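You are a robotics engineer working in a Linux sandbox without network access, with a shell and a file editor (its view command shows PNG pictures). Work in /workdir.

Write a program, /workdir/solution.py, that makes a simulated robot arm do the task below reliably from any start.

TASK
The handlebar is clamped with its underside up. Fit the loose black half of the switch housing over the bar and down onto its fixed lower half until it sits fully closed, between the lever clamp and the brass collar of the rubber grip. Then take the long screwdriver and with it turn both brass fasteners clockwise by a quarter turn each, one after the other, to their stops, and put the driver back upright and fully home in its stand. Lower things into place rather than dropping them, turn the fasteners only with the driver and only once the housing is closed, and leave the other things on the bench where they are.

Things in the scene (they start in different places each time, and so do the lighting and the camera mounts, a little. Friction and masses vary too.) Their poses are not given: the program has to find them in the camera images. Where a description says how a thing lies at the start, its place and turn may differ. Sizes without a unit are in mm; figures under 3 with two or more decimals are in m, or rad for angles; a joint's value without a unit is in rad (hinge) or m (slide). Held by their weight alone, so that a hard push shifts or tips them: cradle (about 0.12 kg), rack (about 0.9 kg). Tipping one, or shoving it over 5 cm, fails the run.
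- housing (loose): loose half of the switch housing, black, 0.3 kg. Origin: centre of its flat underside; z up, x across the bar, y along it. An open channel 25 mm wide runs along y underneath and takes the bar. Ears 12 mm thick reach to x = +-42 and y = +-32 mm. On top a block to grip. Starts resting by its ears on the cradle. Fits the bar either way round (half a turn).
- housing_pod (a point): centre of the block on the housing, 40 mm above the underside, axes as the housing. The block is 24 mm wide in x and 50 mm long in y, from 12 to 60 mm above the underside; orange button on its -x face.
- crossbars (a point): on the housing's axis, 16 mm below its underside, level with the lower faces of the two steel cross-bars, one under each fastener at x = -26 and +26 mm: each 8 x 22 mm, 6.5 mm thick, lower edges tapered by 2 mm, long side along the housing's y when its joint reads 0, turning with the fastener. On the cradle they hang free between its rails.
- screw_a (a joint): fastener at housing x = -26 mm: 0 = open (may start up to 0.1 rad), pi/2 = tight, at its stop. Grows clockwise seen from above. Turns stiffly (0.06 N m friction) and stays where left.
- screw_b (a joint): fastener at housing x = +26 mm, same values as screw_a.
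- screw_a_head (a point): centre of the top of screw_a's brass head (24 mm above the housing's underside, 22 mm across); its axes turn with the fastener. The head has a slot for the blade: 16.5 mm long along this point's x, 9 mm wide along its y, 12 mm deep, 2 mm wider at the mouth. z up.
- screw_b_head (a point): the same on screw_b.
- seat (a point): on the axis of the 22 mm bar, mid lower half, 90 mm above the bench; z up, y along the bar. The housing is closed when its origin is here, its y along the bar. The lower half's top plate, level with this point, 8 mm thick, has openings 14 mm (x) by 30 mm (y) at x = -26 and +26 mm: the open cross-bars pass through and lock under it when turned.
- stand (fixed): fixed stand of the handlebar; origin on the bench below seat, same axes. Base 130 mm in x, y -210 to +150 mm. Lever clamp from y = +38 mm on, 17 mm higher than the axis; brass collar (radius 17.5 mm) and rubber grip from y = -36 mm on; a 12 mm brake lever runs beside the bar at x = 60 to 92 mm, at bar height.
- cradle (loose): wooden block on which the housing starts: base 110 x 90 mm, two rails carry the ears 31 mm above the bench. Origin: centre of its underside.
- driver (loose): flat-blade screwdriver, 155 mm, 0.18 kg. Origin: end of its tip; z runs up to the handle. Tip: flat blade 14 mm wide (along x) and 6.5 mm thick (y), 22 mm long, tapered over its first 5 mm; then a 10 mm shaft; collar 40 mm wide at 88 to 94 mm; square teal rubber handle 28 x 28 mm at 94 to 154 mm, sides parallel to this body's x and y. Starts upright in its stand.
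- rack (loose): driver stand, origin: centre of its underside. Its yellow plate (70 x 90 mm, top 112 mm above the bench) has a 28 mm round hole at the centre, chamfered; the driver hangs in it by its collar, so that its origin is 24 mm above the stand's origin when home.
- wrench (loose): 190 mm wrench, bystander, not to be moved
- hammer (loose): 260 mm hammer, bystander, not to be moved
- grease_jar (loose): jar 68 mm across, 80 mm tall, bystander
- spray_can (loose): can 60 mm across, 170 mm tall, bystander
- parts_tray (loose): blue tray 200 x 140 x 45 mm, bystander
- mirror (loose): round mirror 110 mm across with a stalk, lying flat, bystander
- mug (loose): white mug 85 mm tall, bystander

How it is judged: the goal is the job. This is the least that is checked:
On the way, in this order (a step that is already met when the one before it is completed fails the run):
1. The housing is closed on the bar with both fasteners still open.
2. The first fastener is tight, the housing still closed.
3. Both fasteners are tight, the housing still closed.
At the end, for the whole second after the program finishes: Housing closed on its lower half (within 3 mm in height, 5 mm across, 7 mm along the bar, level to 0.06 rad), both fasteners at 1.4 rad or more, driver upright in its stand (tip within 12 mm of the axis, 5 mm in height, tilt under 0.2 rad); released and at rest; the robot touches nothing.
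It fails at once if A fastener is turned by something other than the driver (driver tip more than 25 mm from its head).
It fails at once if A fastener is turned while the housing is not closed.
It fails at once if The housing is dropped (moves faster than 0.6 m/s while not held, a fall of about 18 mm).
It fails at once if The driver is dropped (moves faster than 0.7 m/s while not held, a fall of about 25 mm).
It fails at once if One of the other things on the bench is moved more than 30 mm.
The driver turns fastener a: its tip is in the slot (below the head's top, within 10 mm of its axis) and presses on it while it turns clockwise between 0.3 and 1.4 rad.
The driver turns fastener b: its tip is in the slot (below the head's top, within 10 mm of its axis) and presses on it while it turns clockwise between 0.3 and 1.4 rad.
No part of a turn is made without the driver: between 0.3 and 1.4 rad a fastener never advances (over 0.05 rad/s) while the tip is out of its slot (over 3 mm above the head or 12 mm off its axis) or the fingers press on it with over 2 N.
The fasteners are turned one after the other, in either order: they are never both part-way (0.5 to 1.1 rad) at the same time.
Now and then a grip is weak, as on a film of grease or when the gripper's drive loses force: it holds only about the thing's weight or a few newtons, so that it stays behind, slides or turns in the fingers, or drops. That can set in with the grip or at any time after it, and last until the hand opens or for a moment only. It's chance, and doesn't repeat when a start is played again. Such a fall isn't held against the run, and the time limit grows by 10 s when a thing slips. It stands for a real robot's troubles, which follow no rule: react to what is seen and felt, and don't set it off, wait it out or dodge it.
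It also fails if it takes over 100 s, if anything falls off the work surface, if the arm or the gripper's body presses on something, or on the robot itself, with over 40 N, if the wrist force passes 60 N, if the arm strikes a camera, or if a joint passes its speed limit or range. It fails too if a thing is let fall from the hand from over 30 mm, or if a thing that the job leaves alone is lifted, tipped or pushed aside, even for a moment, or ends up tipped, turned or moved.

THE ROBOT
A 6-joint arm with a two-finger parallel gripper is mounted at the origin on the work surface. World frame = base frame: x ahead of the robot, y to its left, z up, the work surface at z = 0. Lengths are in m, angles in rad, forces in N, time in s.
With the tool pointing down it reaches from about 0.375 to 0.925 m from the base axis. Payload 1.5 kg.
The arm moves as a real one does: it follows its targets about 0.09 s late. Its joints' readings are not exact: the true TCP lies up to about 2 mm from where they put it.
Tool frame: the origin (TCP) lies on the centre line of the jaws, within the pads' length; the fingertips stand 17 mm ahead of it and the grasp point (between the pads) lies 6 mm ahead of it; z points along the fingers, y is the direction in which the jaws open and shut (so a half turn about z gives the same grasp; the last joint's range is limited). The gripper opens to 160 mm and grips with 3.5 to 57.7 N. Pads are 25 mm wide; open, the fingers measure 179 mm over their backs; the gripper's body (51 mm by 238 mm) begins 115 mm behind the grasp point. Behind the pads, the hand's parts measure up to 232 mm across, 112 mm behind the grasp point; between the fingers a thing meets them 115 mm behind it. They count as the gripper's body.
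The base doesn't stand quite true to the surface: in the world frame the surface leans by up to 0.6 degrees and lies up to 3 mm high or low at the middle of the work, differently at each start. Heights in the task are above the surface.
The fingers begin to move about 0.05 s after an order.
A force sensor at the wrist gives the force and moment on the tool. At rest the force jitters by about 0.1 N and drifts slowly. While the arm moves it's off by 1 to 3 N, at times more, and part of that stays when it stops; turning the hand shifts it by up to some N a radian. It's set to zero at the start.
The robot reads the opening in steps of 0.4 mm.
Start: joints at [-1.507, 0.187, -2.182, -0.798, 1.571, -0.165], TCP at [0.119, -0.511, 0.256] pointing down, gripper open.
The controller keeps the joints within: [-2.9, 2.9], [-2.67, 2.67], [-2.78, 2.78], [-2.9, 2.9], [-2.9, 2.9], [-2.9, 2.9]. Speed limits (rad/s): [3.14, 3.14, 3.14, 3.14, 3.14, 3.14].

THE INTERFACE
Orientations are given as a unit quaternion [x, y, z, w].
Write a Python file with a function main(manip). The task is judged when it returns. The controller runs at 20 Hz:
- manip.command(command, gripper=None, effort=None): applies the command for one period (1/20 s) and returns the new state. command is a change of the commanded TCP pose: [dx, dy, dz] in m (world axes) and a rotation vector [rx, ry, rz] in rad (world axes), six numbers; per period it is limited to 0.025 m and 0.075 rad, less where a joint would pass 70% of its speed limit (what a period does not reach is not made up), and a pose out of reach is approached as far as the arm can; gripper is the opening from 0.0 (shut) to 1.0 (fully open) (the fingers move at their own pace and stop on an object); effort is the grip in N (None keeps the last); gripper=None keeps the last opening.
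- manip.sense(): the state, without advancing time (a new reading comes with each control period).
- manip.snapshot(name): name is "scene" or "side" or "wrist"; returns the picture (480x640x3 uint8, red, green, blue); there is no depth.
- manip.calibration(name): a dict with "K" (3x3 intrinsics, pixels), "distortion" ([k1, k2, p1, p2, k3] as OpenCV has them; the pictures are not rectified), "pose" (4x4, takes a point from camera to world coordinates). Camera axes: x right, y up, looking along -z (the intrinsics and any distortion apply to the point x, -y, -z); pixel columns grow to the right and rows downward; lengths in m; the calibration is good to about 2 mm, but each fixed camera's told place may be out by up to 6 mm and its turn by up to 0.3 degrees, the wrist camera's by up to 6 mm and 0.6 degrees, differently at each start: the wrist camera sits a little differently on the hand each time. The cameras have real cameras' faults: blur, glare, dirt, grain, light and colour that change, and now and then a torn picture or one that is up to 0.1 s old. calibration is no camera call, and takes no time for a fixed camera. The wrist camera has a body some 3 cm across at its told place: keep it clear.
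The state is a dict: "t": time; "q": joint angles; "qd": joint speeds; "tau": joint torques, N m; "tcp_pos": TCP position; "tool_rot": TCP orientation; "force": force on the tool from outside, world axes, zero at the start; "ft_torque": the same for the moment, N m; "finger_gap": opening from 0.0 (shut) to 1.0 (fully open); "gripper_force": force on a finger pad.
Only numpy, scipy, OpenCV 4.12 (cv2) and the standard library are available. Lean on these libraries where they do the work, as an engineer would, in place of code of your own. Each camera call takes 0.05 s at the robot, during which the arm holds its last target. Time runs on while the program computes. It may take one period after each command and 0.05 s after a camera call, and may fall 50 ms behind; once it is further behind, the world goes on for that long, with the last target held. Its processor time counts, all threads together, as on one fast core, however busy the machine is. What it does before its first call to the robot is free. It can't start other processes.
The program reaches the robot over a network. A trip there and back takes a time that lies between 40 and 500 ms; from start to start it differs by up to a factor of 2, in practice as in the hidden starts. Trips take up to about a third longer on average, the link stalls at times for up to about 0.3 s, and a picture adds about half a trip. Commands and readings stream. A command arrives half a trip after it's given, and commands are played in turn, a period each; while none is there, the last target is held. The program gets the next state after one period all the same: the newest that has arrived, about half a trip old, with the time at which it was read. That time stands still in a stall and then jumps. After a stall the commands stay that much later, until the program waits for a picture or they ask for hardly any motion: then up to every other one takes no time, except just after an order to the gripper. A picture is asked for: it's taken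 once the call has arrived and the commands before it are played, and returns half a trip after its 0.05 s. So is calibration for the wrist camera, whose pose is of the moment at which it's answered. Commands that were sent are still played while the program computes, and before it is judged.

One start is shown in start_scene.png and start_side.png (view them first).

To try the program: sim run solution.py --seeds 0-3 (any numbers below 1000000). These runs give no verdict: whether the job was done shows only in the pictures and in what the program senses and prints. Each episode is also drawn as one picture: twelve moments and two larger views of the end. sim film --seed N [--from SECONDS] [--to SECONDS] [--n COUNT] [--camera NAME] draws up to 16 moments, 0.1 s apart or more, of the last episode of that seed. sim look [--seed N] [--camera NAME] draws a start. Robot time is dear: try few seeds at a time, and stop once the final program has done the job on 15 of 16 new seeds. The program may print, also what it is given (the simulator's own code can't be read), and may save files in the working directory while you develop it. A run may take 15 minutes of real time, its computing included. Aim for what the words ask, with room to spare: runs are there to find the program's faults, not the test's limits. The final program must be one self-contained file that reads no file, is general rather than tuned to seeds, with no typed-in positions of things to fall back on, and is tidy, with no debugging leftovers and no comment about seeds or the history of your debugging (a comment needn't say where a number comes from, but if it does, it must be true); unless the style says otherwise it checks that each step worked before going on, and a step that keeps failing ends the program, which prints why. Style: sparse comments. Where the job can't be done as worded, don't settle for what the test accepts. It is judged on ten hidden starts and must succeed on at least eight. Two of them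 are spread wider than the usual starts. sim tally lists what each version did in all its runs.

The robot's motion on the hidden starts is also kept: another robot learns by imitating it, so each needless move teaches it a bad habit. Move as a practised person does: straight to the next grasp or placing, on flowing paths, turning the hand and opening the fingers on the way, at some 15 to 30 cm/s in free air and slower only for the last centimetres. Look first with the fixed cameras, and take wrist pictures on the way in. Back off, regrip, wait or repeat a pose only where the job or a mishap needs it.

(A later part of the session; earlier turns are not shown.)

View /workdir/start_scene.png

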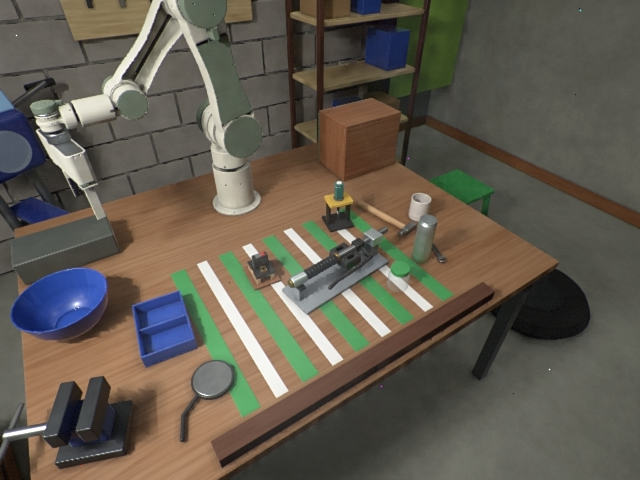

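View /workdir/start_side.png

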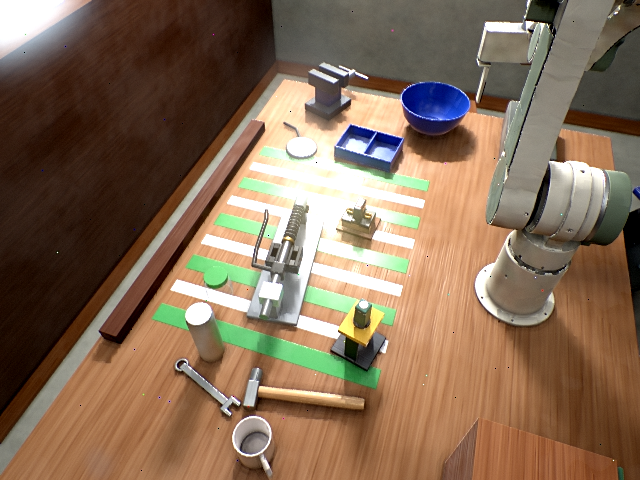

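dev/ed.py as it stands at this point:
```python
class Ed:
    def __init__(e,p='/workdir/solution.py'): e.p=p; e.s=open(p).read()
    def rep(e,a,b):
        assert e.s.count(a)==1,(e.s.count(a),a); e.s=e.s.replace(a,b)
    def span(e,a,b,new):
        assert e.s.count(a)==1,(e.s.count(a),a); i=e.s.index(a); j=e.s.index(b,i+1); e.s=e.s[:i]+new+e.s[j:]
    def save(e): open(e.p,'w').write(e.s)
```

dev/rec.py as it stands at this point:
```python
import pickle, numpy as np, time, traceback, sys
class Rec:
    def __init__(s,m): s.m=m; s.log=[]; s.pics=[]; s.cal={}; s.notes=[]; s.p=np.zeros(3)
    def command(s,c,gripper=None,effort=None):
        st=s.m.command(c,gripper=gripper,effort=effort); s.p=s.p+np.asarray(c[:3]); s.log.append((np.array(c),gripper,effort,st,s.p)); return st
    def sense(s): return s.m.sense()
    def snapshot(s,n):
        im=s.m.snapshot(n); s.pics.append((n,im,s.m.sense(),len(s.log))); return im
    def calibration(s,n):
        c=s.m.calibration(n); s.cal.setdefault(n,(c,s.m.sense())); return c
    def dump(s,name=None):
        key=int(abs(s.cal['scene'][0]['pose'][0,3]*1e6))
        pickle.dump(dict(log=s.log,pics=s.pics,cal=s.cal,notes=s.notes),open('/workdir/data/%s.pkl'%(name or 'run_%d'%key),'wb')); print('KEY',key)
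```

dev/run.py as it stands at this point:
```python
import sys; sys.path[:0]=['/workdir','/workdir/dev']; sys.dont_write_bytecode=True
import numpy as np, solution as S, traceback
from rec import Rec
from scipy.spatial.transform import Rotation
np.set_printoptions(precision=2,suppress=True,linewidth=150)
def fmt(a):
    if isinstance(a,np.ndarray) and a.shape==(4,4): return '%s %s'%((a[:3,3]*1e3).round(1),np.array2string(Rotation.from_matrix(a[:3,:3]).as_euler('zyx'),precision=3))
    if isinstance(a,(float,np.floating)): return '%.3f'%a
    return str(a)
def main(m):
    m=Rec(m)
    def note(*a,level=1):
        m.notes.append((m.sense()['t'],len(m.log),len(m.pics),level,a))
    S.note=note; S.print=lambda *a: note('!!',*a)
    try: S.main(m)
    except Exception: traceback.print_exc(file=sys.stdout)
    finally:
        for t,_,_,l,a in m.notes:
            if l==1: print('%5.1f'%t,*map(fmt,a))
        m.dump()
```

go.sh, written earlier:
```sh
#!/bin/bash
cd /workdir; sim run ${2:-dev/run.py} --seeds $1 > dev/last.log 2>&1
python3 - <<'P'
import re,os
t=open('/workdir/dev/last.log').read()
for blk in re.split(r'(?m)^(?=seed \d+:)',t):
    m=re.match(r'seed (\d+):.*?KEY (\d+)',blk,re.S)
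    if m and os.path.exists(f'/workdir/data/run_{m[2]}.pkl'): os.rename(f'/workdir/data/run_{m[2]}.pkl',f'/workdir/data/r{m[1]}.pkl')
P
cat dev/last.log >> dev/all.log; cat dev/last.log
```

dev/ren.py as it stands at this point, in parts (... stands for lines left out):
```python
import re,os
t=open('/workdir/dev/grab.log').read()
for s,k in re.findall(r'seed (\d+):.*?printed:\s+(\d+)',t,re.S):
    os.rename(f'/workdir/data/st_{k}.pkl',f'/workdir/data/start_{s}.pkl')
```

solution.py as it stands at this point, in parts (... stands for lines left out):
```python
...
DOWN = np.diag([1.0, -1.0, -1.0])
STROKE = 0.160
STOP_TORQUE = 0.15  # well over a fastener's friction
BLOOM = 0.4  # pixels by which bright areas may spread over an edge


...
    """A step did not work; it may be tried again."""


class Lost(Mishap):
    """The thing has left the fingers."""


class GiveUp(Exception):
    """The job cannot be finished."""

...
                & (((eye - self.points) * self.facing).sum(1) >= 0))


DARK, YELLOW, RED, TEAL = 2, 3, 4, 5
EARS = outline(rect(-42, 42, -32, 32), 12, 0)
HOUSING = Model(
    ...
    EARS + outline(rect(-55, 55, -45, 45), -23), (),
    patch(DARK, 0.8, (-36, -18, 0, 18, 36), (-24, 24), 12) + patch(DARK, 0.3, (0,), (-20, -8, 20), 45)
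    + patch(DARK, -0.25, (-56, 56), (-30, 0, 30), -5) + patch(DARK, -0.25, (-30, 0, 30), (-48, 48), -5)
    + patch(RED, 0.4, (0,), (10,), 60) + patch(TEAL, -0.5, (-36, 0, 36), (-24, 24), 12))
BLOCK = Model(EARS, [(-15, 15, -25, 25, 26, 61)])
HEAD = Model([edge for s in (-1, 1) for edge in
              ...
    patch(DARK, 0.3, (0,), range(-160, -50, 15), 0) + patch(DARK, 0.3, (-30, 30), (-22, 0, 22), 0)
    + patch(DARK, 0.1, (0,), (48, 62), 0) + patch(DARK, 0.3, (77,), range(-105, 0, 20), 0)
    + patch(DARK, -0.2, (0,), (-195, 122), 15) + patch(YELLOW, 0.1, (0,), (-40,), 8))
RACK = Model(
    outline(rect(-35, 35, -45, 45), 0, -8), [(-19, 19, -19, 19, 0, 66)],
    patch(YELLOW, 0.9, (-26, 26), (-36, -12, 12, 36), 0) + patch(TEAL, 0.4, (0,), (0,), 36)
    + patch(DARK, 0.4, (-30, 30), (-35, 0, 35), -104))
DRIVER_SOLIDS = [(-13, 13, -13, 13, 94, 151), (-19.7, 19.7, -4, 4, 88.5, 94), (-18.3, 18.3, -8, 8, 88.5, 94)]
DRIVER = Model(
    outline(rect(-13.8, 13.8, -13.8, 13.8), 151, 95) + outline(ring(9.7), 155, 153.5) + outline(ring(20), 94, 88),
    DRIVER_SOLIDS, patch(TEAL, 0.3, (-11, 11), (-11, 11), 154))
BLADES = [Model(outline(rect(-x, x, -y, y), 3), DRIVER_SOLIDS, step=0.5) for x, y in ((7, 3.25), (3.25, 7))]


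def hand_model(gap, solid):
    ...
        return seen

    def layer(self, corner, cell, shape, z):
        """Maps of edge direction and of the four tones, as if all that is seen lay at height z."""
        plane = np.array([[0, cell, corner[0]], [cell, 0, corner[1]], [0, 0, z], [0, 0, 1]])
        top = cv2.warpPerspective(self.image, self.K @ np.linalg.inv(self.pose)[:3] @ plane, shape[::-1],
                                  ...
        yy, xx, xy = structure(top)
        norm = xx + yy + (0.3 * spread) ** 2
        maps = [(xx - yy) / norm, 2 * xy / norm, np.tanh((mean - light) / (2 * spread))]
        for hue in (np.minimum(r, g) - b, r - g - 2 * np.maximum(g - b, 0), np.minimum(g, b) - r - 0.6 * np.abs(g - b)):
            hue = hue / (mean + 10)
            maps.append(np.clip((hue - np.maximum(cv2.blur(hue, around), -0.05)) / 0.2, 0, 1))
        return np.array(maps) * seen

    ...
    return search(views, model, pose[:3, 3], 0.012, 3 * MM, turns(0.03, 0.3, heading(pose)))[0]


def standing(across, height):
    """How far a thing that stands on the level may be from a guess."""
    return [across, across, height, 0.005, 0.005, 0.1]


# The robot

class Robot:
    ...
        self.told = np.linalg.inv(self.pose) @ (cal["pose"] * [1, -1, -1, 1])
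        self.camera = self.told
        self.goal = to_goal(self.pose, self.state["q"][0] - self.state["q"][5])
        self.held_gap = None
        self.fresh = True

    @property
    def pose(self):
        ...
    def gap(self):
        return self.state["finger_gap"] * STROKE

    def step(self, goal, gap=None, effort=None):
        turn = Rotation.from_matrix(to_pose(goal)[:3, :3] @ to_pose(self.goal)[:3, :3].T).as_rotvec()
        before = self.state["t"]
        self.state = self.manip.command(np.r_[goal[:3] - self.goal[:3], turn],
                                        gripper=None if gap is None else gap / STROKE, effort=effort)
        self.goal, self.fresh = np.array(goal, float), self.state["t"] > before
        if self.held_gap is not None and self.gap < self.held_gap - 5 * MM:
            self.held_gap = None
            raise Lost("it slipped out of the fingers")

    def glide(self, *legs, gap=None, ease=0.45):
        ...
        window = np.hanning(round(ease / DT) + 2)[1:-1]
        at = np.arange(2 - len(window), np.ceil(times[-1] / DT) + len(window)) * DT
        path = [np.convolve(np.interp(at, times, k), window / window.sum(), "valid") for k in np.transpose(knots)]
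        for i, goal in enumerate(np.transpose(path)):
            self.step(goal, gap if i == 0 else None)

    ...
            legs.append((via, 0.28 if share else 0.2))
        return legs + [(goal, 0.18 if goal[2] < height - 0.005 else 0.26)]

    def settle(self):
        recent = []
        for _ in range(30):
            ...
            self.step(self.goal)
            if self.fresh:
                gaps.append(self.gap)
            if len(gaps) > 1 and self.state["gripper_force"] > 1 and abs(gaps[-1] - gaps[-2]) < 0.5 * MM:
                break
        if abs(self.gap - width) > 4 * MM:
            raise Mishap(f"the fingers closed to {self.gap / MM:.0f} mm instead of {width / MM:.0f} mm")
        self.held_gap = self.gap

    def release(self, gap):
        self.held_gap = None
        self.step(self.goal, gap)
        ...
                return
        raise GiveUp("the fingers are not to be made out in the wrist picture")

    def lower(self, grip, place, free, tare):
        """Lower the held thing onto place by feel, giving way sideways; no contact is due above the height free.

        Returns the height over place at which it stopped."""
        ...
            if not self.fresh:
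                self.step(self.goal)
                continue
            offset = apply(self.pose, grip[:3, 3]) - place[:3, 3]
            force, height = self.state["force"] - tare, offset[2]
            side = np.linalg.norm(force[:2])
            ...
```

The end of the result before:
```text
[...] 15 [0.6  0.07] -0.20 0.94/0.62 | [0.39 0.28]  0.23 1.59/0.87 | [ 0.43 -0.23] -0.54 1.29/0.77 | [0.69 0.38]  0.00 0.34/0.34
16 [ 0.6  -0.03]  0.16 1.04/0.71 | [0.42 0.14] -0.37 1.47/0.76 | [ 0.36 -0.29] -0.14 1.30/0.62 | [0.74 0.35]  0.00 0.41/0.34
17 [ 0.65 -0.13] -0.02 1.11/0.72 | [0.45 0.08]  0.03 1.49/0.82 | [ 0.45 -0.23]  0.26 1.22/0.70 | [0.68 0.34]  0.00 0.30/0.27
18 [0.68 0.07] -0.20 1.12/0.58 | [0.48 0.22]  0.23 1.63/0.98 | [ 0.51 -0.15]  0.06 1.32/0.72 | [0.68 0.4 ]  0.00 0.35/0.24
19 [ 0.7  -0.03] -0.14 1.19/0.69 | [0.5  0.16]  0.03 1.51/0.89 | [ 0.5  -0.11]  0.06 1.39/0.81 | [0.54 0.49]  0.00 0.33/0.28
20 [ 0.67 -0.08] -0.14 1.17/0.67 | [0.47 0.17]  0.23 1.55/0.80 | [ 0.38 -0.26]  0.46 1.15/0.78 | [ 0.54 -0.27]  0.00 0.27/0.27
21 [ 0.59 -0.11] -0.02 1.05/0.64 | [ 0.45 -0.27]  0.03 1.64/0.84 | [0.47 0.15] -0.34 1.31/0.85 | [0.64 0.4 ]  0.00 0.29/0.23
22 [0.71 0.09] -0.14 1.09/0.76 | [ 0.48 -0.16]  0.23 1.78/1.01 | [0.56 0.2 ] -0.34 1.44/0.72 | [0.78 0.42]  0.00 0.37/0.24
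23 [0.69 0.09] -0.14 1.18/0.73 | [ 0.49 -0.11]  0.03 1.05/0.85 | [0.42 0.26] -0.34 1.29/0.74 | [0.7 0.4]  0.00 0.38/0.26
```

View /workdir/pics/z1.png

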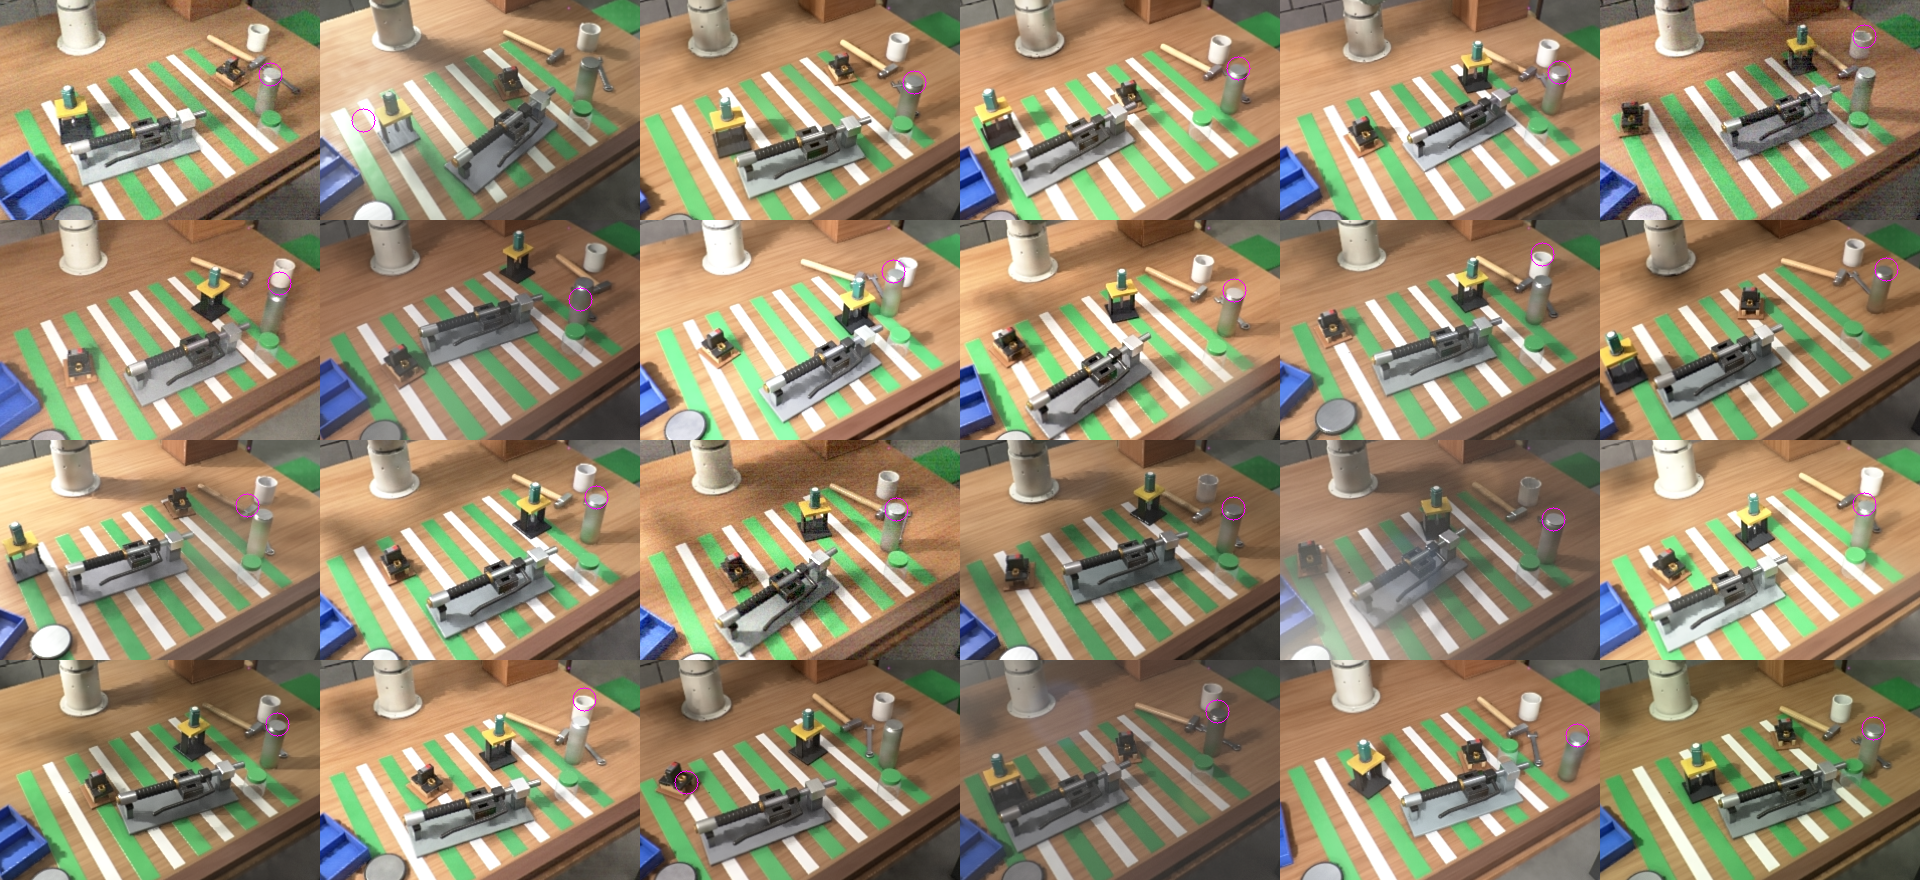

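```bash
cd /workdir/dev; python3 - <<'E'
from ed import Ed
e=Ed()
e.rep("DARK, YELLOW, RED, TEAL = 2, 3, 4, 5","DARK, YELLOW, RED, TEAL, BLUE = range(2, 7)")
e.rep('''        for hue in (np.minimum(r, g) - b, r - g - 2 * np.maximum(g - b, 0), np.minimum(g, b) - r - 0.6 * np.abs(g - b)):
''','''        for hue in (np.minimum(r, g) - b, r - g - 2 * np.maximum(g - b, 0),
                    np.minimum(g, b) - r - 0.6 * np.abs(g - b), b - np.maximum(r, g)):
''')
e.rep("of the four tones","of each tone")
e.rep("patch(TEAL, -0.5, (-36, 0, 36)","patch(BLUE, -0.6, (-36, 0, 36)")
e.span("RACK = Model(","DRIVER_SOLIDS =",'''PLATE = Model(outline(rect(-35, 35, -45, 45), 0, -8), [(-19, 19, -19, 19, 0, 66)],
              patch(YELLOW, 0.15, (-28, 28), (-38, -12, 12, 38), 0))
RACK = Model(
    outline(rect(-35, 35, -45, 45), 0), (),
    patch(YELLOW, 0.9, (-26, 26), (-36, -12, 12, 36), 0) + patch(TEAL, 0.6, (0,), (0,), 36)
    + patch(DARK, 0.4, (-30, 30), (-35, 0, 35), -104))
''')
e.rep('''class Lost(Mishap):
    """The thing has left the fingers."""


''','')
e.span("def standing(","# The robot",'''def spot(views, tone, centre, half, size):
    """Where around centre a tone shows most strongly over an area of the given size: (place, strength)."""
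    cell = 3 * MM
    n = np.round(np.broadcast_to(half, 2) / cell).astype(int)
    corner = centre[:2] - n * cell
    strength = sum(view.layer(corner, cell, tuple(2 * n + 1), centre[2])[tone] for view in views)
    strength = cv2.GaussianBlur(strength, (0, 0), size / 3 / cell)
    return np.r_[corner + cell * np.array(np.unravel_index(strength.argmax(), strength.shape)), centre[2]], strength.max()


def standing(across, height):
    """How far a thing that stands on the level may be from a guess."""
    return [across, across, height, 0.005, 0.005, 0.1]


def fit_askew(view, model, guesses, pivot):
    """The best fit from several rough guesses at a thing that may lie tilted."""
    fits = []
    for pose in guesses:
        for reaches in ((10, 7, 5), (5, 3, 2), (3, 2, 2)):
            pose, share = view.refine(model, pose, [5 * MM, 5 * MM, 10 * MM, 0.1, 0.1, 0.1], pivot, reaches)
        fits.append((pose, share))
    return max(fits, key=lambda fit: fit[1])


''')
# robot
e.rep('''        self.held_gap = None
        self.fresh = True
''','''        self.held_gap, self.effort = None, 0.0
        self.fresh, self.seen_from, self.tare = True, self.pose, np.zeros(3)
''')
e.rep('''    def step(self, goal, gap=None, effort=None):''','''    @property
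    def firm(self):
        return abs(self.gap - self.held_gap) < 2 * MM and self.state["gripper_force"] > 0.5 * self.effort

    def step(self, goal, gap=None, effort=None):''')
e.rep('''        if self.held_gap is not None and self.gap < self.held_gap - 5 * MM:
            self.held_gap = None
            raise Lost("it slipped out of the fingers")''','''        if self.held_gap is not None and self.gap < self.held_gap - 5 * MM:
            self.held_gap = None
            raise Mishap("it slipped out of the fingers")''')
e.span("        for i, goal in enumerate(np.transpose(path))","    def settle(",'''        path = np.transpose(path)
        for i, goal in enumerate(path):
            self.step(goal, gap if i == 0 else None)
            if i > 5 and np.linalg.norm(self.state["force"]) > BUMP:
                for back in path[max(i - 9, 0):i][::-3]:
                    self.step(back)
                raise Mishap("the hand or its load bumped into something")

    def travel(self, goal, height, gap=None):
        """Rise to height if lower, cross the bench outside the arm's inner reach, and come down to goal."""
        start, span = self.goal, np.linalg.norm(goal[:2] - self.goal[:2])
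        legs = [(np.r_[start[:2], height - 0.01, start[3:]], 0.2)] if start[2] < height - 0.015 else []
        if span > 0.06:
            nearest = -start[:2] @ (goal - start)[:2] / span ** 2
            inside = 0 < nearest < 1 - 0.05 / span and np.linalg.norm((start + nearest * (goal - start))[:2]) < INNER_REACH
            for share in [nearest] * int(inside) + [1 - 0.04 / span] * int(goal[2] < height - 0.005):
                via = start + share * (goal - start)
                via[:3] = *via[:2] * max(1, INNER_REACH / np.linalg.norm(via[:2])), max(via[2], height)
                legs.append((via, 0.28))
        self.glide(*legs, (goal, 0.18 if goal[2] < height - 0.005 else 0.26), gap=gap)
        self.settle()

''')
e.rep("BLOOM = 0.4","INNER_REACH = 0.385\nBUMP = 30.0\nBLOOM = 0.4")
e.rep('''        self.held_gap = self.gap

''','''        if self.state["gripper_force"] < 0.5 * effort:
            raise Mishap("the grip is weak")
        self.held_gap, self.effort = self.gap, effort

''')
e.rep("self.state[\"gripper_force\"] > 1 and abs","self.state[\"gripper_force\"] > 0.3 and abs")
i=e.s.index("# The job")
e.s=e.s[:i]+'''# The job

CLEAR = 0.186  # a height that clears the tallest things on the bench
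FINGERTIPS = 0.017
HOUSING_GRIP, DRIVER_GRIP = 0.043, 0.118  # tool height over each thing's origin
HEAD_TOP, SLOT_DEPTH, DRIVER_DROP, DRIVER_LENGTH = 0.024, 0.012, 0.088, 0.155
PLAY = 0.38  # turn that the blade's backlash and the grip's give take up before a stop is felt
TIGHT = 1.46


class Job:
    def __init__(self, manip):
        self.robot = Robot(manip)
        self.robot.calibrate()
        views = self.robot.fixed_views()
        self.seat = find_on_bench(views, STAND, 0.090, turns(0.06), lambda places: True)
        self.rack = find_on_bench(views, RACK, 0.112, turns(0.2, np.pi), self.off_stand)
        self.housing = find_on_bench(views, CRADLED, 0.031, turns(0.2), self.off_fixtures)
        self.driver = frame(self.home)
        self.grip = None  # pose of the held thing in the tool frame
        self.flip = 0.0  # the housing's half turn against that pose, if any
        self.along = None  # evidence that the blade's width lies along the tool's x rather than its y
        self.turn = {1: 0.05, -1: 0.05}  # of the fasteners further from and nearer to the robot
        self.astray = None  # where to look for a thing that is not where it should be

    @property
    def home(self):
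        return self.rack[:3, 3] - DRIVER_DROP * UP

    def off_stand(self, places):
        own = (places - self.seat[:2, 3]) @ self.seat[:2, :2]
        return (np.abs(own - [0, -0.03]) > [0.09, 0.205]).any(-1)

    def off_fixtures(self, places):
        return self.off_stand(places) & (np.linalg.norm(places - self.rack[:2, 3], axis=-1) > 0.085)

    def run(self):
        self.persist("close the housing", self.close_housing)
        self.persist("turn the fasteners", self.turn_fasteners)
        self.persist("put the driver back", self.stow_driver)

    def persist(self, what, step, tries=5):
        for _ in range(tries):
            try:
                step()
                self.astray = None
                return
            except Mishap as mishap:
                print(f"trouble while trying to {what}: {mishap}")
                if self.robot.held_gap is None:
                    self.astray = self.robot.goal[:3].copy()
        raise GiveUp(f"could not {what} in {tries} tries")

    def sight(self, what, measure, enough):
        """Take wrist pictures until measure finds enough of its model's edges in one."""
        for _ in range(3):
            pose, share = measure(self.robot.look())
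            note(what, pose, share)
            if share > enough:
                return pose
        raise Mishap(f"{what} is not to be seen where it should be")

    def look_down_on(self, place, height, yaw, gap):
        """Stop short of place, with the tool at height, so that the wrist camera looks straight down on it."""
        goal = upright(apply(frame([*place[:2], height], yaw), [-0.045, 0, 0]), yaw)
        goal[:2] *= max(1, INNER_REACH / np.linalg.norm(goal[:2]))
        self.robot.travel(goal, max(height, CLEAR + FINGERTIPS + 0.02), gap)
        self.robot.rebase()

    def look_around(self, what, tone, size, height):
        """Find a stray thing by its colour: from above where it was last, else with the fixed cameras."""
        robot, near = self.robot, np.r_[self.astray[:2], 0.06]
        goal = upright([*near[:2], max(height, robot.goal[2])], wrap(robot.goal[5], np.pi))
        robot.travel(goal, goal[2], 0.12)
        place, strength = spot([robot.look()], tone, near, 0.2, size)
        note("spot", place, strength)
        if strength < 0.15:
            place, strength = spot(robot.fixed_views(), tone, np.array([0.58, 0, 0.06]), (0.32, 0.5), size)
            note("spot", place, strength)
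        if strength < 0.1:
            raise Mishap(f"{what} is nowhere to be seen")
        return place

    def take(self, thing, height, clear, width, effort):
        """Grasp across the thing's y, at height over its origin, coming in along its z from clear above that."""
        robot = self.robot
        goal = to_goal(thing @ frame(height * UP, rot=DOWN), robot.goal[5])
        above = np.r_[apply(thing, (height + clear) * UP), goal[3:]]
        if tilt(thing) < 0.04:
            goal[3:5] = above[3:5] = 0
        robot.glide((above, 0.16), (goal, 0.12 if self.astray is None else 0.05), gap=width + 0.03)
        robot.settle()
        try:
            robot.grasp(width, effort)
        except Mishap:
            robot.release(width + 0.03)
            raise
        grip = np.linalg.inv(robot.pose) @ thing
        self.grip = frame([grip[0, 3], 0, grip[2, 3]], rot=DOWN)

    def in_hand(self, view, model, pivot, flip=0.0):
        """Measure how the thing sits between the pads, where it can slide and swing; False if it is not seen."""
        tool, pivot = self.robot.seen_from, pivot * UP
        guess = tool @ self.grip @ frame(yaw=flip)
        doubt = 1 if self.astray is None else 3
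        fit, share = view.refine(model, guess, [0.6 * MM * doubt, 0.4 * MM, MM * doubt, 0.002, 0.006 * doubt, 0.004], pivot)
        note("in hand", np.linalg.inv(tool) @ fit, share)
        if share < 0.55:
            x, z, swing = np.mgrid[-9:10:1.5, -36:13:2, -0.42:0.43:0.03].reshape(3, -1)
            moves = np.tile(np.eye(4), (len(x), 1, 1))
            moves[:, :3, :3] = Rotation.from_rotvec(np.outer(swing, [0, 1, 0])).as_matrix()
            moves[:, :3, 3] = np.c_[x, 0 * x, z] * MM + pivot - moves[:, :3, :3] @ pivot
            fits = [view.refine(model, guess @ moves[k], [3 * MM, 0.4 * MM, 4 * MM, 0.002, 0.05, 0.004], pivot)
                    for k in np.argsort(-view.agreement(model, guess @ moves, 1.5))[:4]]
            slid = max(fits, key=lambda other: other[1])
            note("slid?", np.linalg.inv(tool) @ slid[0], slid[1])
            if slid[1] > share + 0.2:
                fit, share = slid
        if share < 0.35:
            return False
        view.screens.append((model, fit))
        self.grip = np.linalg.inv(tool) @ fit @ frame(yaw=-flip)
        return True

    def holding(self, place, yaw):
        """The tool goal that holds the thing upright at place; a slight tilt in the hand is left alone."""
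        goal = to_goal(frame(place, yaw) @ np.linalg.inv(self.grip), yaw)
        if np.linalg.norm(goal[3:5]) < 0.025:
            goal[3:5] = 0
            goal[:3] = place - to_pose(goal)[:3, :3] @ self.grip[:3, 3]
        return goal

    # The housing

    def pick_housing(self):
        def level(view):
            guess, _ = search([view], HOUSING, self.housing[:3, 3], 0.035, 1.5 * MM, turns(0.08))
            return view.refine(HOUSING, guess, standing(5 * MM, 3 * MM))

        def askew(view):
            leans = [[0, 0, 0]] + [[a * np.cos(b), a * np.sin(b), 0] for a in (0.3, 0.6) for b in turns(np.pi / 4)]
            hits = [search([view], HOUSING, np.r_[place[:2], z], 0.05, 2 * MM, turns(0.15), rest=rest)
                    for z in (0.025, 0.095) for rest in Rotation.from_rotvec(leans).as_matrix()]
            hits.sort(key=lambda hit: -hit[1])
            return fit_askew(view, HOUSING, [pose for pose, _ in hits[:5]], 0.03 * UP)

        if self.astray is None:
            self.look_down_on(self.housing[:3, 3], 0.155, wrap(heading(self.housing), np.pi), 0.080)
            self.housing = self.sight("the housing", level, 0.6)
        else:
            place = self.look_around("the housing", RED, 0.014, CLEAR + 0.06)
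            self.look_down_on(place, CLEAR + FINGERTIPS, self.robot.goal[5], None)
            self.housing = self.sight("the housing", askew, 0.5)
        self.flip = wrap(heading(self.housing), np.pi) - heading(self.housing)
        self.take(self.housing @ frame(yaw=self.flip), HOUSING_GRIP, 0.035, 0.050, 35)

    def close_housing(self):
        def measure_seat(view):
            if not self.in_hand(view, HOUSING, 0.045, self.flip):
                return self.seat, 0.0
            guess, _ = search([view], SEAT, self.seat[:3, 3], 0.025, MM, turns(0.025, 0.3, heading(self.seat)))
            return view.refine(SEAT, guess, standing(5 * MM, 3 * MM))

        robot = self.robot
        if robot.held_gap is None:
            self.pick_housing()
        yaw = wrap(heading(self.seat), np.pi)
        vantage = self.holding(apply(frame([*self.seat[:2, 3], CLEAR + 0.016], yaw), [-0.075, 0, 0]), yaw)
        robot.travel(vantage, vantage[2])
        self.seat = self.sight("the lower half", measure_seat, 0.55)
        goal, tare = self.holding(self.seat[:3, 3], wrap(heading(self.seat), np.pi)), robot.state["force"]
        robot.glide((raised(goal, 0.05), 0.2), (raised(goal, 0.025), 0.07), ease=0.4)
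        height = robot.lower(self.grip[:3, 3], self.seat[:3, 3], 0.019, tare)
        note("lowered", height / MM)
        if height > 4 * MM and self.in_hand(robot.look(), HOUSING, 0.045, self.flip):
            height = apply(robot.pose, self.grip[:3, 3])[2] - self.seat[2, 3]
        if height > 4 * MM:
            raise Mishap(f"the housing stopped {height / MM:.0f} mm short of closed")
        self.seat[2, 3] += height if abs(height) < 2.5 * MM else 0
        self.housing = robot.pose @ self.grip @ frame(yaw=self.flip)
        robot.release(0.070)
        if not any(self.looks_closed(robot.look(), 3) for _ in range(2)):
            raise Mishap("the housing does not look closed")

    def looks_closed(self, view, slack):
        guess, _ = search([view], HOUSING, self.seat[:3, 3], 8 * MM, MM, turns(0.03, 0.18, heading(self.housing)))
        fit, share = view.refine(HOUSING, guess, [2 * MM, 2 * MM, 0.5 * MM * slack, 0.003 * slack, 0.003 * slack, 0.03])
        offset = np.linalg.inv(self.seat) @ fit
        note("closed", offset, share)
        x, y, z = offset[:3, 3]
        if share < 0.5 or abs(x) > 4.5 * MM or abs(y) > 7 * MM or z > 3 * MM or tilt(offset) > 0.05:
            return False
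        self.housing = frame([*fit[:2, 3], self.seat[2, 3]], heading(fit))
        return True

    # The driver

    def slot_floor(self, side):
        return apply(frame(self.housing[:3, 3], wrap(heading(self.housing), np.pi)), [0.026 * side, 0, HEAD_TOP - SLOT_DEPTH])

    def over_slot(self, side):
        """The yaw that lines the blade up with a slot and leaves the wrist room for the turn."""
        floor = self.slot_floor(side)
        least = np.arctan2(floor[1], floor[0]) - 0.75
        across = self.along is not None and self.along < 0
        return least + (heading(self.housing) - self.turn[side] - across * np.pi / 2 - least) % np.pi

    def racked_driver(self, view):
        guess, _ = search([view], PLATE, self.rack[:3, 3], 0.035, 1.5 * MM, turns(0.06, np.pi))
        rack, share = view.refine(PLATE, guess, standing(5 * MM, 3 * MM))
        note("rack", rack, share)
        if share < 0.75:
            return rack, 0.0
        self.rack = rack
        guess, _ = search([view], DRIVER, self.home, 0.011, MM, turns(0.06, np.pi / 2))
        return view.refine(DRIVER, guess, standing(3 * MM, 0.7 * MM), 0.12 * UP)

    def slotted_driver(self, view):
        """A driver left standing in a slot leans from there towards its cap."""
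        guesses = []
        for side in (1, -1):
            floor = self.slot_floor(side)
            top, _ = search([view], CAP, floor, 0.06, MM, turns(0.1, np.pi / 2))
            axis = top[:3, 3] + DRIVER_LENGTH * UP - floor
            lean = Rotation.from_rotvec(np.cross(UP, axis / np.linalg.norm(axis)))
            guesses.append(frame(floor, rot=lean.as_matrix() @ top[:3, :3]))
        fits = [view.refine(DRIVER, guess, [MM, MM, MM, 0.05, 0.05, 0.1], reaches=(8, 5, 3, 2, 2)) for guess in guesses]
        return max(fits, key=lambda fit: fit[1])

    def find_driver(self):
        if self.astray is not None:
            over_slots = self.slot_floor(1)[2] + DRIVER_LENGTH + FINGERTIPS + 0.035
            place = self.look_around("the driver", TEAL, 0.028, over_slots)
            if np.linalg.norm(place[:2] - self.housing[:2, 3]) < np.linalg.norm(place[:2] - self.home[:2]):
                self.look_down_on(self.housing[:3, 3], over_slots, 0.0, None)
                self.driver = self.sight("the driver", self.slotted_driver, 0.45)
                return
        self.look_down_on(self.home, 0.232, 0.0, 0.066)
        self.driver = self.sight("the driver", self.racked_driver, 0.45)

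    def take_driver(self):
        yaw = heading(self.driver)
        self.along = None
        self.take(self.driver @ frame(yaw=wrap(yaw, np.pi / 2) - yaw), DRIVER_GRIP, 0.062, 0.028, 45)

    def read_blade(self, view):
        """The square handle hides which way the blade lies, but the blade's end shows past the collar."""
        driver = self.robot.seen_from @ self.grip
        poses = [driver @ frame([x * MM, y * MM, 0]) for x in (-1, -0.5, 0, 0.5, 1) for y in (-0.5, 0, 0.5)]
        along, across = (view.agreement(blade, poses, 0.7).max() for blade in BLADES)
        note("blade", along, across)
        self.along = along - across + 0.05

    def read_slot(self, view, side):
        angles = np.arange(-0.04, 1.66, 0.02)
        top = self.slot_floor(side) + SLOT_DEPTH * UP
        view.screens.append((BLOCK, self.housing))
        match = view.agreement(HEAD, [frame(top, heading(self.housing) - a) for a in angles])
        note("slot", side, angles[match.argmax()], match.max(), match[:8].max(), match[-10:].max())
        if match.max() > 0.45:
            self.turn[side] = angles[match.argmax()]

    def inspect(self, sides):
        """Measure the driver in the hand, the housing, and the turn of the fasteners on sides."""
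        for _ in range(3):
            view = self.robot.look()
            if self.in_hand(view, DRIVER, 0.125) and self.looks_closed(view, 1):
                if self.along is None:
                    self.read_blade(view)
                for side in sides:
                    self.read_slot(view, side)
                return
        raise Mishap("driver and closed housing are not to be seen where they should be")

    def turn_fasteners(self):
        robot = self.robot
        if robot.held_gap is None:
            self.find_driver()
            self.take_driver()
        yaw = self.over_slot(1)
        vantage = self.holding(apply(frame([*self.housing[:2, 3], CLEAR], yaw), [-0.06, 0, 0]), yaw)
        robot.travel(vantage, vantage[2])
        self.inspect((1, -1))
        last = None
        for side in (1, -1):
            if self.turn[side] > TIGHT:
                continue
            goal = self.holding(self.slot_floor(side), self.over_slot(side))
            over_block, hover = raised(goal, 0.062), raised(goal, 0.030)
            approach = [(over_block, 0.2), (hover, 0.12)]
            if last is not None:
                swing = [0, 0, 0, 0, 0, 0.3 * (goal[5] - robot.goal[5])]
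                robot.glide((raised(robot.goal, 0.016), 0.08), (raised(robot.goal, 0.062) + swing, 0.15),
                            (over_block - swing, 0.15), (hover, 0.12), ease=0.35)
                robot.settle()
                self.inspect((last,))
                approach = []
            self.turn_fastener(side, approach)
            last = side
        if min(self.turn.values()) < TIGHT:
            raise Mishap("a fastener does not look tight")

    def turn_fastener(self, side, approach):
        robot = self.robot
        floor, tare = self.slot_floor(side), robot.state["force"]
        robot.glide(*approach, (raised(self.holding(floor, self.over_slot(side)), 0.019), 0.06), ease=0.35)
        height = robot.lower(self.grip[:3, 3], floor, 0.015, tare)
        note("lowered", height / MM)
        if height > 4.3 * MM:
            self.along -= np.copysign(0.45, self.along)
            raise Mishap(f"the blade stopped {height / MM:.0f} mm short of the slot's floor")
        due = np.pi / 2 - self.turn[side] + PLAY
        turned = robot.twist(self.grip[:3, 3], due)
        note("turned", turned, due)
        if not robot.firm:
            robot.release(0.06)
            raise Mishap("the grip has gone weak")
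        if turned is None or turned < due - 0.12:
            self.along = None
            raise Mishap("the fastener's stop was not felt where it should be")
        self.turn[side] = np.pi / 2

    def stow_driver(self):
        def measure_rack(view):
            if not self.in_hand(view, DRIVER, 0.125):
                return self.rack, 0.0
            return view.refine(PLATE, self.rack, standing(3 * MM, MM), reaches=(8, 5, 3, 2))

        robot = self.robot
        if robot.held_gap is None:
            self.find_driver()
            if np.linalg.norm(self.driver[:3, 3] - self.home) < 0.011:
                return
            self.take_driver()
        yaw = robot.goal[5]
        above = self.holding(self.rack[:3, 3] + 0.03 * UP, yaw)
        robot.travel(above, self.holding(CLEAR * UP, yaw)[2])
        self.rack = self.sight("the driver's stand", measure_rack, 0.7)
        goal, tare = self.holding(self.home, yaw), robot.state["force"]
        robot.glide((raised(goal, DRIVER_DROP + 0.012), 0.08), (raised(goal, 0.025), 0.15), (raised(goal, 0.009), 0.06),
                    ease=0.35)
        height = robot.lower(self.grip[:3, 3], self.home, 0.004, tare)
        note("lowered", height / MM)
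        if height > 4.3 * MM:
            raise Mishap(f"the driver stopped {height / MM:.0f} mm short of home")
        robot.release(0.056)
        robot.glide((raised(robot.goal, 0.08), 0.2))
        robot.settle()
        self.driver = self.sight("the stowed driver", self.racked_driver, 0.45)


def main(manip):
    cv2.setNumThreads(1)
    try:
        Job(manip).run()
        print("done: housing closed, both fasteners tight, driver home")
    except GiveUp as reason:
        print(f"giving up: {reason}")
'''
e.rep("def lower(self, grip, place, free, tare):\n        \"\"\"Lower the held thing onto place by feel,","def lower(self, point, place, free, tare):\n        \"\"\"Lower a tool point onto place by feel,")
e.rep("offset = apply(self.pose, grip[:3, 3]) - place[:3, 3]","offset = apply(self.pose, point) - place")
e.rep("BLADES = [","CAP = Model(outline(ring(9.7), 155) + outline(rect(-13.8, 13.8, -13.8, 13.8), 151), (),\n            patch(TEAL, 0.3, (-11, 11), (-11, 11), 154))\nBLADES = [")
e.rep("BLADES = [Model(outline(rect(-x, x, -y, y), 3), DRIVER_SOLIDS, step=0.5)","BLADES = [Model(outline(rect(-x, x, -y, y), 3), step=0.5)")
e.span("DRIVER_SOLIDS =","CAP = ",'''DRIVER = Model(
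    outline(rect(-13.8, 13.8, -13.8, 13.8), 151, 95) + outline(ring(9.7), 155, 153.5) + outline(ring(20), 94, 88),
    [(-13, 13, -13, 13, 94, 151), (-19.7, 19.7, -4, 4, 88.5, 94), (-18.3, 18.3, -8, 8, 88.5, 94)],
    patch(TEAL, 0.3, (-11, 11), (-11, 11), 154))
''')
e.save()
E
cat > inj.py <<'E'
"""dev: run with a fault put in from outside; /workdir/dev/fault.txt holds python for FAULT"""
import sys; sys.path[:0]=['/workdir','/workdir/dev']; sys.dont_write_bytecode=True
import numpy as np, solution as S, traceback, json
from rec import Rec
from run import fmt
class Inj(Rec):
    def __init__(s,m,plan): super().__init__(m); s.plan=plan; s.n=None; s.left=0; s.eff=None; s.weak=False
    def command(s,c,gripper=None,effort=None):
        if effort: s.eff=effort
        p=s.plan
        if s.n is None and sum(n[4][0]==p['after'] for n in s.notes)>=p.get('nth',1): s.n=0
        if s.n is not None and (p['after'] not in('the housing','the driver') or s.n>0 or s.m.sense()['gripper_force']>10):
            s.n+=1
            if s.n==p['delay']:
                s.notes.append((s.m.sense()['t'],len(s.log),len(s.pics),1,('INJECT',p['kind'])))
                if p['kind']=='open': gripper=s.m.sense()['finger_gap']+p.get('by',0.004)/0.16; s.left=p['len']
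                if p['kind']=='weak': effort=3.5; s.weak=True
            elif s.left:
                s.left-=1
                if not s.left: gripper=0.0
        return super().command(c,gripper,effort)
def main(m):
    key=str(int(abs(m.calibration('scene')['pose'][0,3]*1e6))); plan=json.load(open('/workdir/dev/fault.json'))[key]; print(plan)
    m=Inj(m,plan)
    def note(*a,level=1): m.notes.append((m.sense()['t'],len(m.log),len(m.pics),level,a))
    S.note=note; S.print=lambda *a: note('!!',*a)
    if plan.get('across'):
        def td(self):
            self.along=None; y=S.heading(self.driver); self.take(self.driver@S.frame(yaw=S.wrap(y,np.pi/2)-y-np.sign(S.wrap(y,np.pi/2))*np.pi/2),S.DRIVER_GRIP,0.062,0.028,45)
        S.Job.take_driver=td
    if plan.get('tries'): S.Job.persist.__defaults__=(plan['tries'],)
    try: S.main(m)
    except Exception: traceback.print_exc(file=sys.stdout)
    finally:
        for t,_,_,l,a in m.notes:
            if l==1: print('%5.1f'%t,*map(fmt,a))
        m.dump()
E
cat > plan.py <<'E'
import sys,json,pickle
P=eval(sys.argv[1]); out={}
for s,p in P.items():
    d=pickle.load(open(f'/workdir/data/start_{s}.pkl','rb')); out[str(int(abs(d['scene'][0]['pose'][0,3]*1e6)))]=p
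json.dump(out,open('/workdir/dev/fault.json','w')); print(','.join(map(str,P)))
E
./go.sh $(python3 plan.py "{11:dict(after='none',across=1),18:dict(after='the housing',kind='open',delay=8,len=6),19:dict(after='the driver',kind='open',delay=9,len=6),20:dict(after='turned',kind='open',delay=1,len=12)}") dev/inj.py | grep -v -e KEY -e printed
```

```text
seed 11: ran (41.78 s, 0.62 s of it while the program computed)
  peaks (forces smoothed over 0.04 s; joint_speed as a share of its limit): {'wrist_N': 14.33, 'joint_speed': 0.45}
    {'after': 'none', 'across': 1}
      0.3 cal 1.000 [ 0.01 -0.   -0.  ]
      4.9 the housing [427.5 112.8  27.2] [-0.63   0.001 -0.002] 0.976
      9.8 in hand [ 0.6 -0.4 43.5] [ 0.001 -0.003  3.141] 0.911
      9.8 the lower half [631.4 -96.3  86.3] [-0.023 -0.    -0.   ] 0.967
     12.6 lowered -0.764
     13.2 closed [-0.3 -0.2 -2.4] [ 0.002 -0.002  0.001] 0.910
     16.0 rack [ 474.5 -359.5  110.6] [ 0.01 -0.    0.  ] 1.000
     16.0 the driver [ 474.2 -359.3   22.7] [ 0.032 -0.002  0.   ] 0.857
     21.7 in hand [ -0.2   0.1 118.6] [-0.    -0.     3.142] 0.655
     21.7 closed [ 1.5  0.1 -0. ] [-0.002 -0.    -0.   ] 0.951
     21.7 blade -0.191 0.699
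     21.7 slot 1 0.040 0.816 0.816 0.160
     21.8 slot -1 0.000 0.833 0.833 0.207
     25.1 lowered 1.889
     27.3 turned 1.942 1.911
     29.6 in hand [ -0.4  -0.  118.7] [-0.    -0.    -3.142] 0.643
     29.6 closed [-1. -0. -0.] [ 0.009 -0.    -0.   ] 0.725
     29.6 slot 1 1.560 0.818 0.267 0.818
     31.4 lowered 1.625
     33.7 turned 2.054 1.951
     36.2 in hand [ -0.2  -0.  118.7] [ 0.    -0.001 -3.142] 0.595
     36.2 the driver's stand [ 474.  -359.5  110.7] [ 0.007 -0.     0.   ] 0.972
     38.5 lowered -0.518
     40.3 rack [ 473.7 -359.5  110.1] [ 0.005 -0.    -0.   ] 0.915
     40.3 the stowed driver [ 475.3 -360.5   22.2] [-0.314 -0.002 -0.   ] 0.832
     40.3 !! done: housing closed, both fasteners tight, driver home
seed 18: ran (42.63 s, 1.51 s of it while the program computed)
  peaks (forces smoothed over 0.04 s; joint_speed as a share of its limit): {'wrist_N': 12.83, 'joint_speed': 0.45}
    {'after': 'the housing', 'kind': 'open', 'delay': 8, 'len': 6}
      0.3 cal 0.920 [ 0.01 -0.    0.01]
      4.0 the housing [ 504.9 -156.6   31.5] [-0.027 -0.003  0.   ] 0.840
      6.1 INJECT open
      6.6 !! trouble while trying to close the housing: it slipped out of the fingers
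      7.7 spot [ 0.49 -0.14  0.06] 0.898
      9.9 the housing [ 501.9 -151.3   32.1] [-0.04  -0.015 -0.002] 0.895
     14.9 in hand [ 0.9 -0.1 43.9] [-0.001 -0.016  3.141] 0.979
     15.0 the lower half [672.   64.8  91.1] [-0.172  0.     0.   ] 0.896
     17.5 lowered 2.290
     18.0 closed [-0.2  1.2 -2.3] [-0.    -0.004  0.008] 0.864
     20.3 rack [477.6 219.2 113.1] [ 0.141 -0.001  0.   ] 1.000
     20.3 the driver [477.5 218.8  25.2] [-0.308 -0.002  0.002] 0.881
     24.5 in hand [  1.4   0.3 116.6] [ 0.    -0.002 -3.141] 0.593
     24.5 closed [1.4 1.6 0. ] [-0.004 -0.001 -0.   ] 0.806
     24.5 blade 0.721 -0.122
     24.5 slot 1 0.080 0.798 0.798 0.173
     24.5 slot -1 0.080 0.806 0.806 0.150
     26.9 lowered 1.952
     29.0 turned 1.896 1.871
     31.3 in hand [  1.7   0.4 116.6] [ 0.    -0.004 -3.141] 0.588
     31.3 closed [-1.   1.5 -0. ] [-0.016 -0.001  0.   ] 0.767
     31.3 slot 1 1.560 0.746 0.201 0.746
     33.1 lowered 1.620
     35.3 turned 1.953 1.871
     37.6 in hand [  1.8   0.4 116.5] [ 0.    -0.004 -3.141] 0.882
     37.6 the driver's stand [477.8 218.7 113.1] [ 0.14  -0.     0.001] 1.000
     39.6 lowered 0.580
     41.2 rack [478.  218.5 114.2] [ 0.142 -0.     0.   ] 0.857
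     41.3 the stowed driver [480.  219.2  26.2] [-0.48  -0.003  0.002] 0.792
     41.3 !! done: housing closed, both fasteners tight, driver home
seed 19: ran (45.65 s, 0.78 s of it while the program computed)
  peaks (forces smoothed over 0.04 s; joint_speed as a share of its limit): {'wrist_N': 10.27, 'joint_speed': 0.46}
    {'after': 'the driver', 'kind': 'open', 'delay': 9, 'len': 6}
      0.5 cal 0.980 [0. 0. 0.]
      4.5 the housing [ 502.3 -107.8   29.3] [ 0.182 -0.004  0.003] 0.879
      9.0 in hand [-0.1 -0.2 43.3] [-0.001 -0.003  3.141] 0.890
      9.0 the lower half [699.8 -32.8  89.1] [-0.175 -0.    -0.   ] 0.868
     11.7 lowered 0.787
     12.4 closed [-0.5  0.6 -3.5] [ 0.002 -0.002  0.008] 0.822
     15.0 rack [495.  168.1 111.2] [-0.037 -0.     0.   ] 0.944
     15.0 the driver [494.6 167.7  23.3] [-0.584 -0.001  0.003] 0.742
     17.7 INJECT open
     18.2 !! trouble while trying to turn the fasteners: it slipped out of the fingers
     19.3 spot [0.48 0.17 0.06] 0.377
     20.7 rack [494.9 168.2 110.5] [-0.036 -0.     0.   ] 0.919
     20.7 the driver [492.1 166.5  22.6] [-0.591 -0.002  0.003] 0.711
     26.1 in hand [  2.3   0.4 117.9] [ 0.    -0.012 -3.141] 0.812
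     26.1 closed [ 1.1  0.9 -0. ] [-0.002 -0.     0.001] 0.859
     26.1 blade 0.353 0.077
     26.2 slot 1 0.060 0.854 0.854 0.163
     26.2 slot -1 0.000 0.799 0.799 0.190
     28.8 lowered -0.363
     31.1 turned 1.943 1.891
     33.4 in hand [  2.9   0.5 118.1] [ 0.    -0.018 -3.141] 0.788
     33.4 closed [-0.5  1.2  0.2] [ 0.003 -0.     0.   ] 0.746
     33.4 slot 1 1.580 0.800 0.234 0.800
     35.5 lowered -0.829
     37.7 turned 2.050 1.951
     40.1 in hand [  2.3   0.4 118.3] [ 0.    -0.014 -3.141] 0.765
     40.1 the driver's stand [495.1 167.7 110.5] [-0.039 -0.     0.   ] 0.955
     42.4 lowered -0.458
     44.2 rack [494.9 167.3 111.6] [-0.037  0.     0.   ] 1.000
     44.2 the stowed driver [497.6 168.9  23.5] [-0.462 -0.001  0.002] 0.854
     44.2 !! done: housing closed, both fasteners tight, driver home
seed 20: ran (57.15 s, 2.02 s of it while the program computed)
  peaks (forces smoothed over 0.04 s; joint_speed as a share of its limit): {'wrist_N': 52.36, 'joint_speed': 0.51}
    {'after': 'turned', 'kind': 'open', 'delay': 1, 'len': 12}
      0.4 cal 1.000 [ 0. -0.  0.]
      3.8 the housing [ 369.4 -261.9   31.6] [ 0.54  -0.001 -0.002] 0.811
      8.8 in hand [-0.6 -0.2 43.1] [ 0.    -0.005  3.141] 0.683
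      8.8 the lower half [668.7 -80.5  90.9] [-0.17 -0.    0.  ] 0.939
     11.6 lowered 0.897
     12.2 closed [ 0.1 -0.1 -2.5] [ 0.013 -0.004  0.001] 0.827
     14.8 rack [465.3 176.6 110.6] [ 0.165  0.    -0.   ] 0.981
     14.8 the driver [465.1 176.8  22.7] [ 0.142 -0.002  0.001] 0.833
     19.5 in hand [  1.6  -0.1 116. ] [-0.    -0.005  3.142] 0.837
     19.5 closed [ 1.3  0.5 -0. ] [ 0.009 -0.001  0.   ] 0.961
     19.5 blade 0.604 -0.230
     19.5 slot 1 0.080 0.832 0.832 0.164
     19.5 slot -1 0.020 0.791 0.791 0.158
     21.8 lowered 1.723
     24.2 turned 1.924 1.871
     24.2 INJECT open
     26.2 !! trouble while trying to turn the fasteners: the hand or its load bumped into something
     28.8 in hand [  1.7   0.  115.9] [-0.    -0.005 -3.142] 0.131
     29.0 slid? [-44.6   0.1 146. ] [-0.     0.289 -3.141] 0.474
     29.0 closed [-0.8  1.1 -0. ] [ 0.001 -0.001 -0.   ] 0.816
     29.0 slot 1 1.560 0.805 0.250 0.805
     29.0 slot -1 0.040 0.796 0.796 0.183
     33.5 lowered -7.042
     36.8 turned None 1.911
     36.8 !! trouble while trying to turn the fasteners: the fastener's stop was not felt where it should be
     41.0 in hand [-44.6   0.2 146. ] [ 0.     0.289 -3.141] 0.308
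     41.2 slid? [-82.7   0.2 157.4] [ 0.     0.513 -3.141] 0.568
     41.2 closed [-0.4  0.9 -0. ] [ 0.  0. -0.] 0.530
     41.2 blade 0.000 0.000
     41.2 slot 1 1.620 0.183 0.001 0.183
     41.2 slot -1 0.020 0.237 0.237 0.180
     45.5 lowered -7.359
     48.5 turned None 1.911
     48.5 !! trouble while trying to turn the fasteners: the fastener's stop was not felt where it should be
     53.0 in hand [-82.6   0.2 157.4] [ 0.     0.513 -3.141] 0.370
     53.2 slid? [-62.2   0.1 192.8] [-0.     0.291 -3.141] 0.390
     53.2 closed [-2.   2.9 -0. ] [-0.081  0.     0.   ] 0.302
     53.4 in hand [-82.5   0.2 157.5] [ 0.     0.513 -3.141] 0.420
     53.6 slid? [-62.7   0.1 195. ] [ 0.     0.29  -3.141] 0.392
     53.6 closed [-1.9  3.2 -0. ] [-0.081  0.     0.   ] 0.306
     53.8 in hand [-82.5   0.2 157.5] [ 0.     0.513 -3.141] 0.407
     54.0 slid? [-62.3   0.1 194.2] [ 0.     0.288 -3.141] 0.383
     54.0 closed [-0.3  0.9  0. ] [-0.012  0.    -0.   ] 0.450
     54.0 !! trouble while trying to turn the fasteners: driver and closed housing are not to be seen where they should be
     54.8 in hand [-82.6   0.2 157.5] [ 0.001  0.513 -3.141] 0.432
     54.9 slid? [-60.4   0.3 186.4] [ 0.     0.293 -3.141] 0.384
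     54.9 closed [-1.8  3.8 -0. ] [-0.078  0.     0.   ] 0.337
     55.1 in hand [-82.6   0.2 157.5] [ 0.001  0.513 -3.141] 0.432
     55.3 slid? [-60.3   0.3 185.8] [ 0.     0.293 -3.141] 0.398
     55.3 closed [-1.8  3.8 -0. ] [-0.078  0.     0.   ] 0.337
     55.5 in hand [-82.6   0.2 157.5] [ 0.001  0.513 -3.141] 0.420
     55.7 slid? [-60.3   0.3 186.2] [ 0.001  0.293 -3.141] 0.393
     55.7 closed [-1.7  3.8 -0. ] [-0.078  0.     0.   ] 0.337
     55.7 !! trouble while trying to turn the fasteners: driver and closed housing are not to be seen where they should be
     55.7 !! giving up: could not turn the fasteners in 5 tries
seed 11 drawn, picture: /workdir/pics/film_48_11.png
seed 18 drawn, picture: /workdir/pics/film_48_18.png
seed 19 drawn, picture: /workdir/pics/film_48_19.png
seed 20 drawn, picture: /workdir/pics/film_48_20.png
4 run
```

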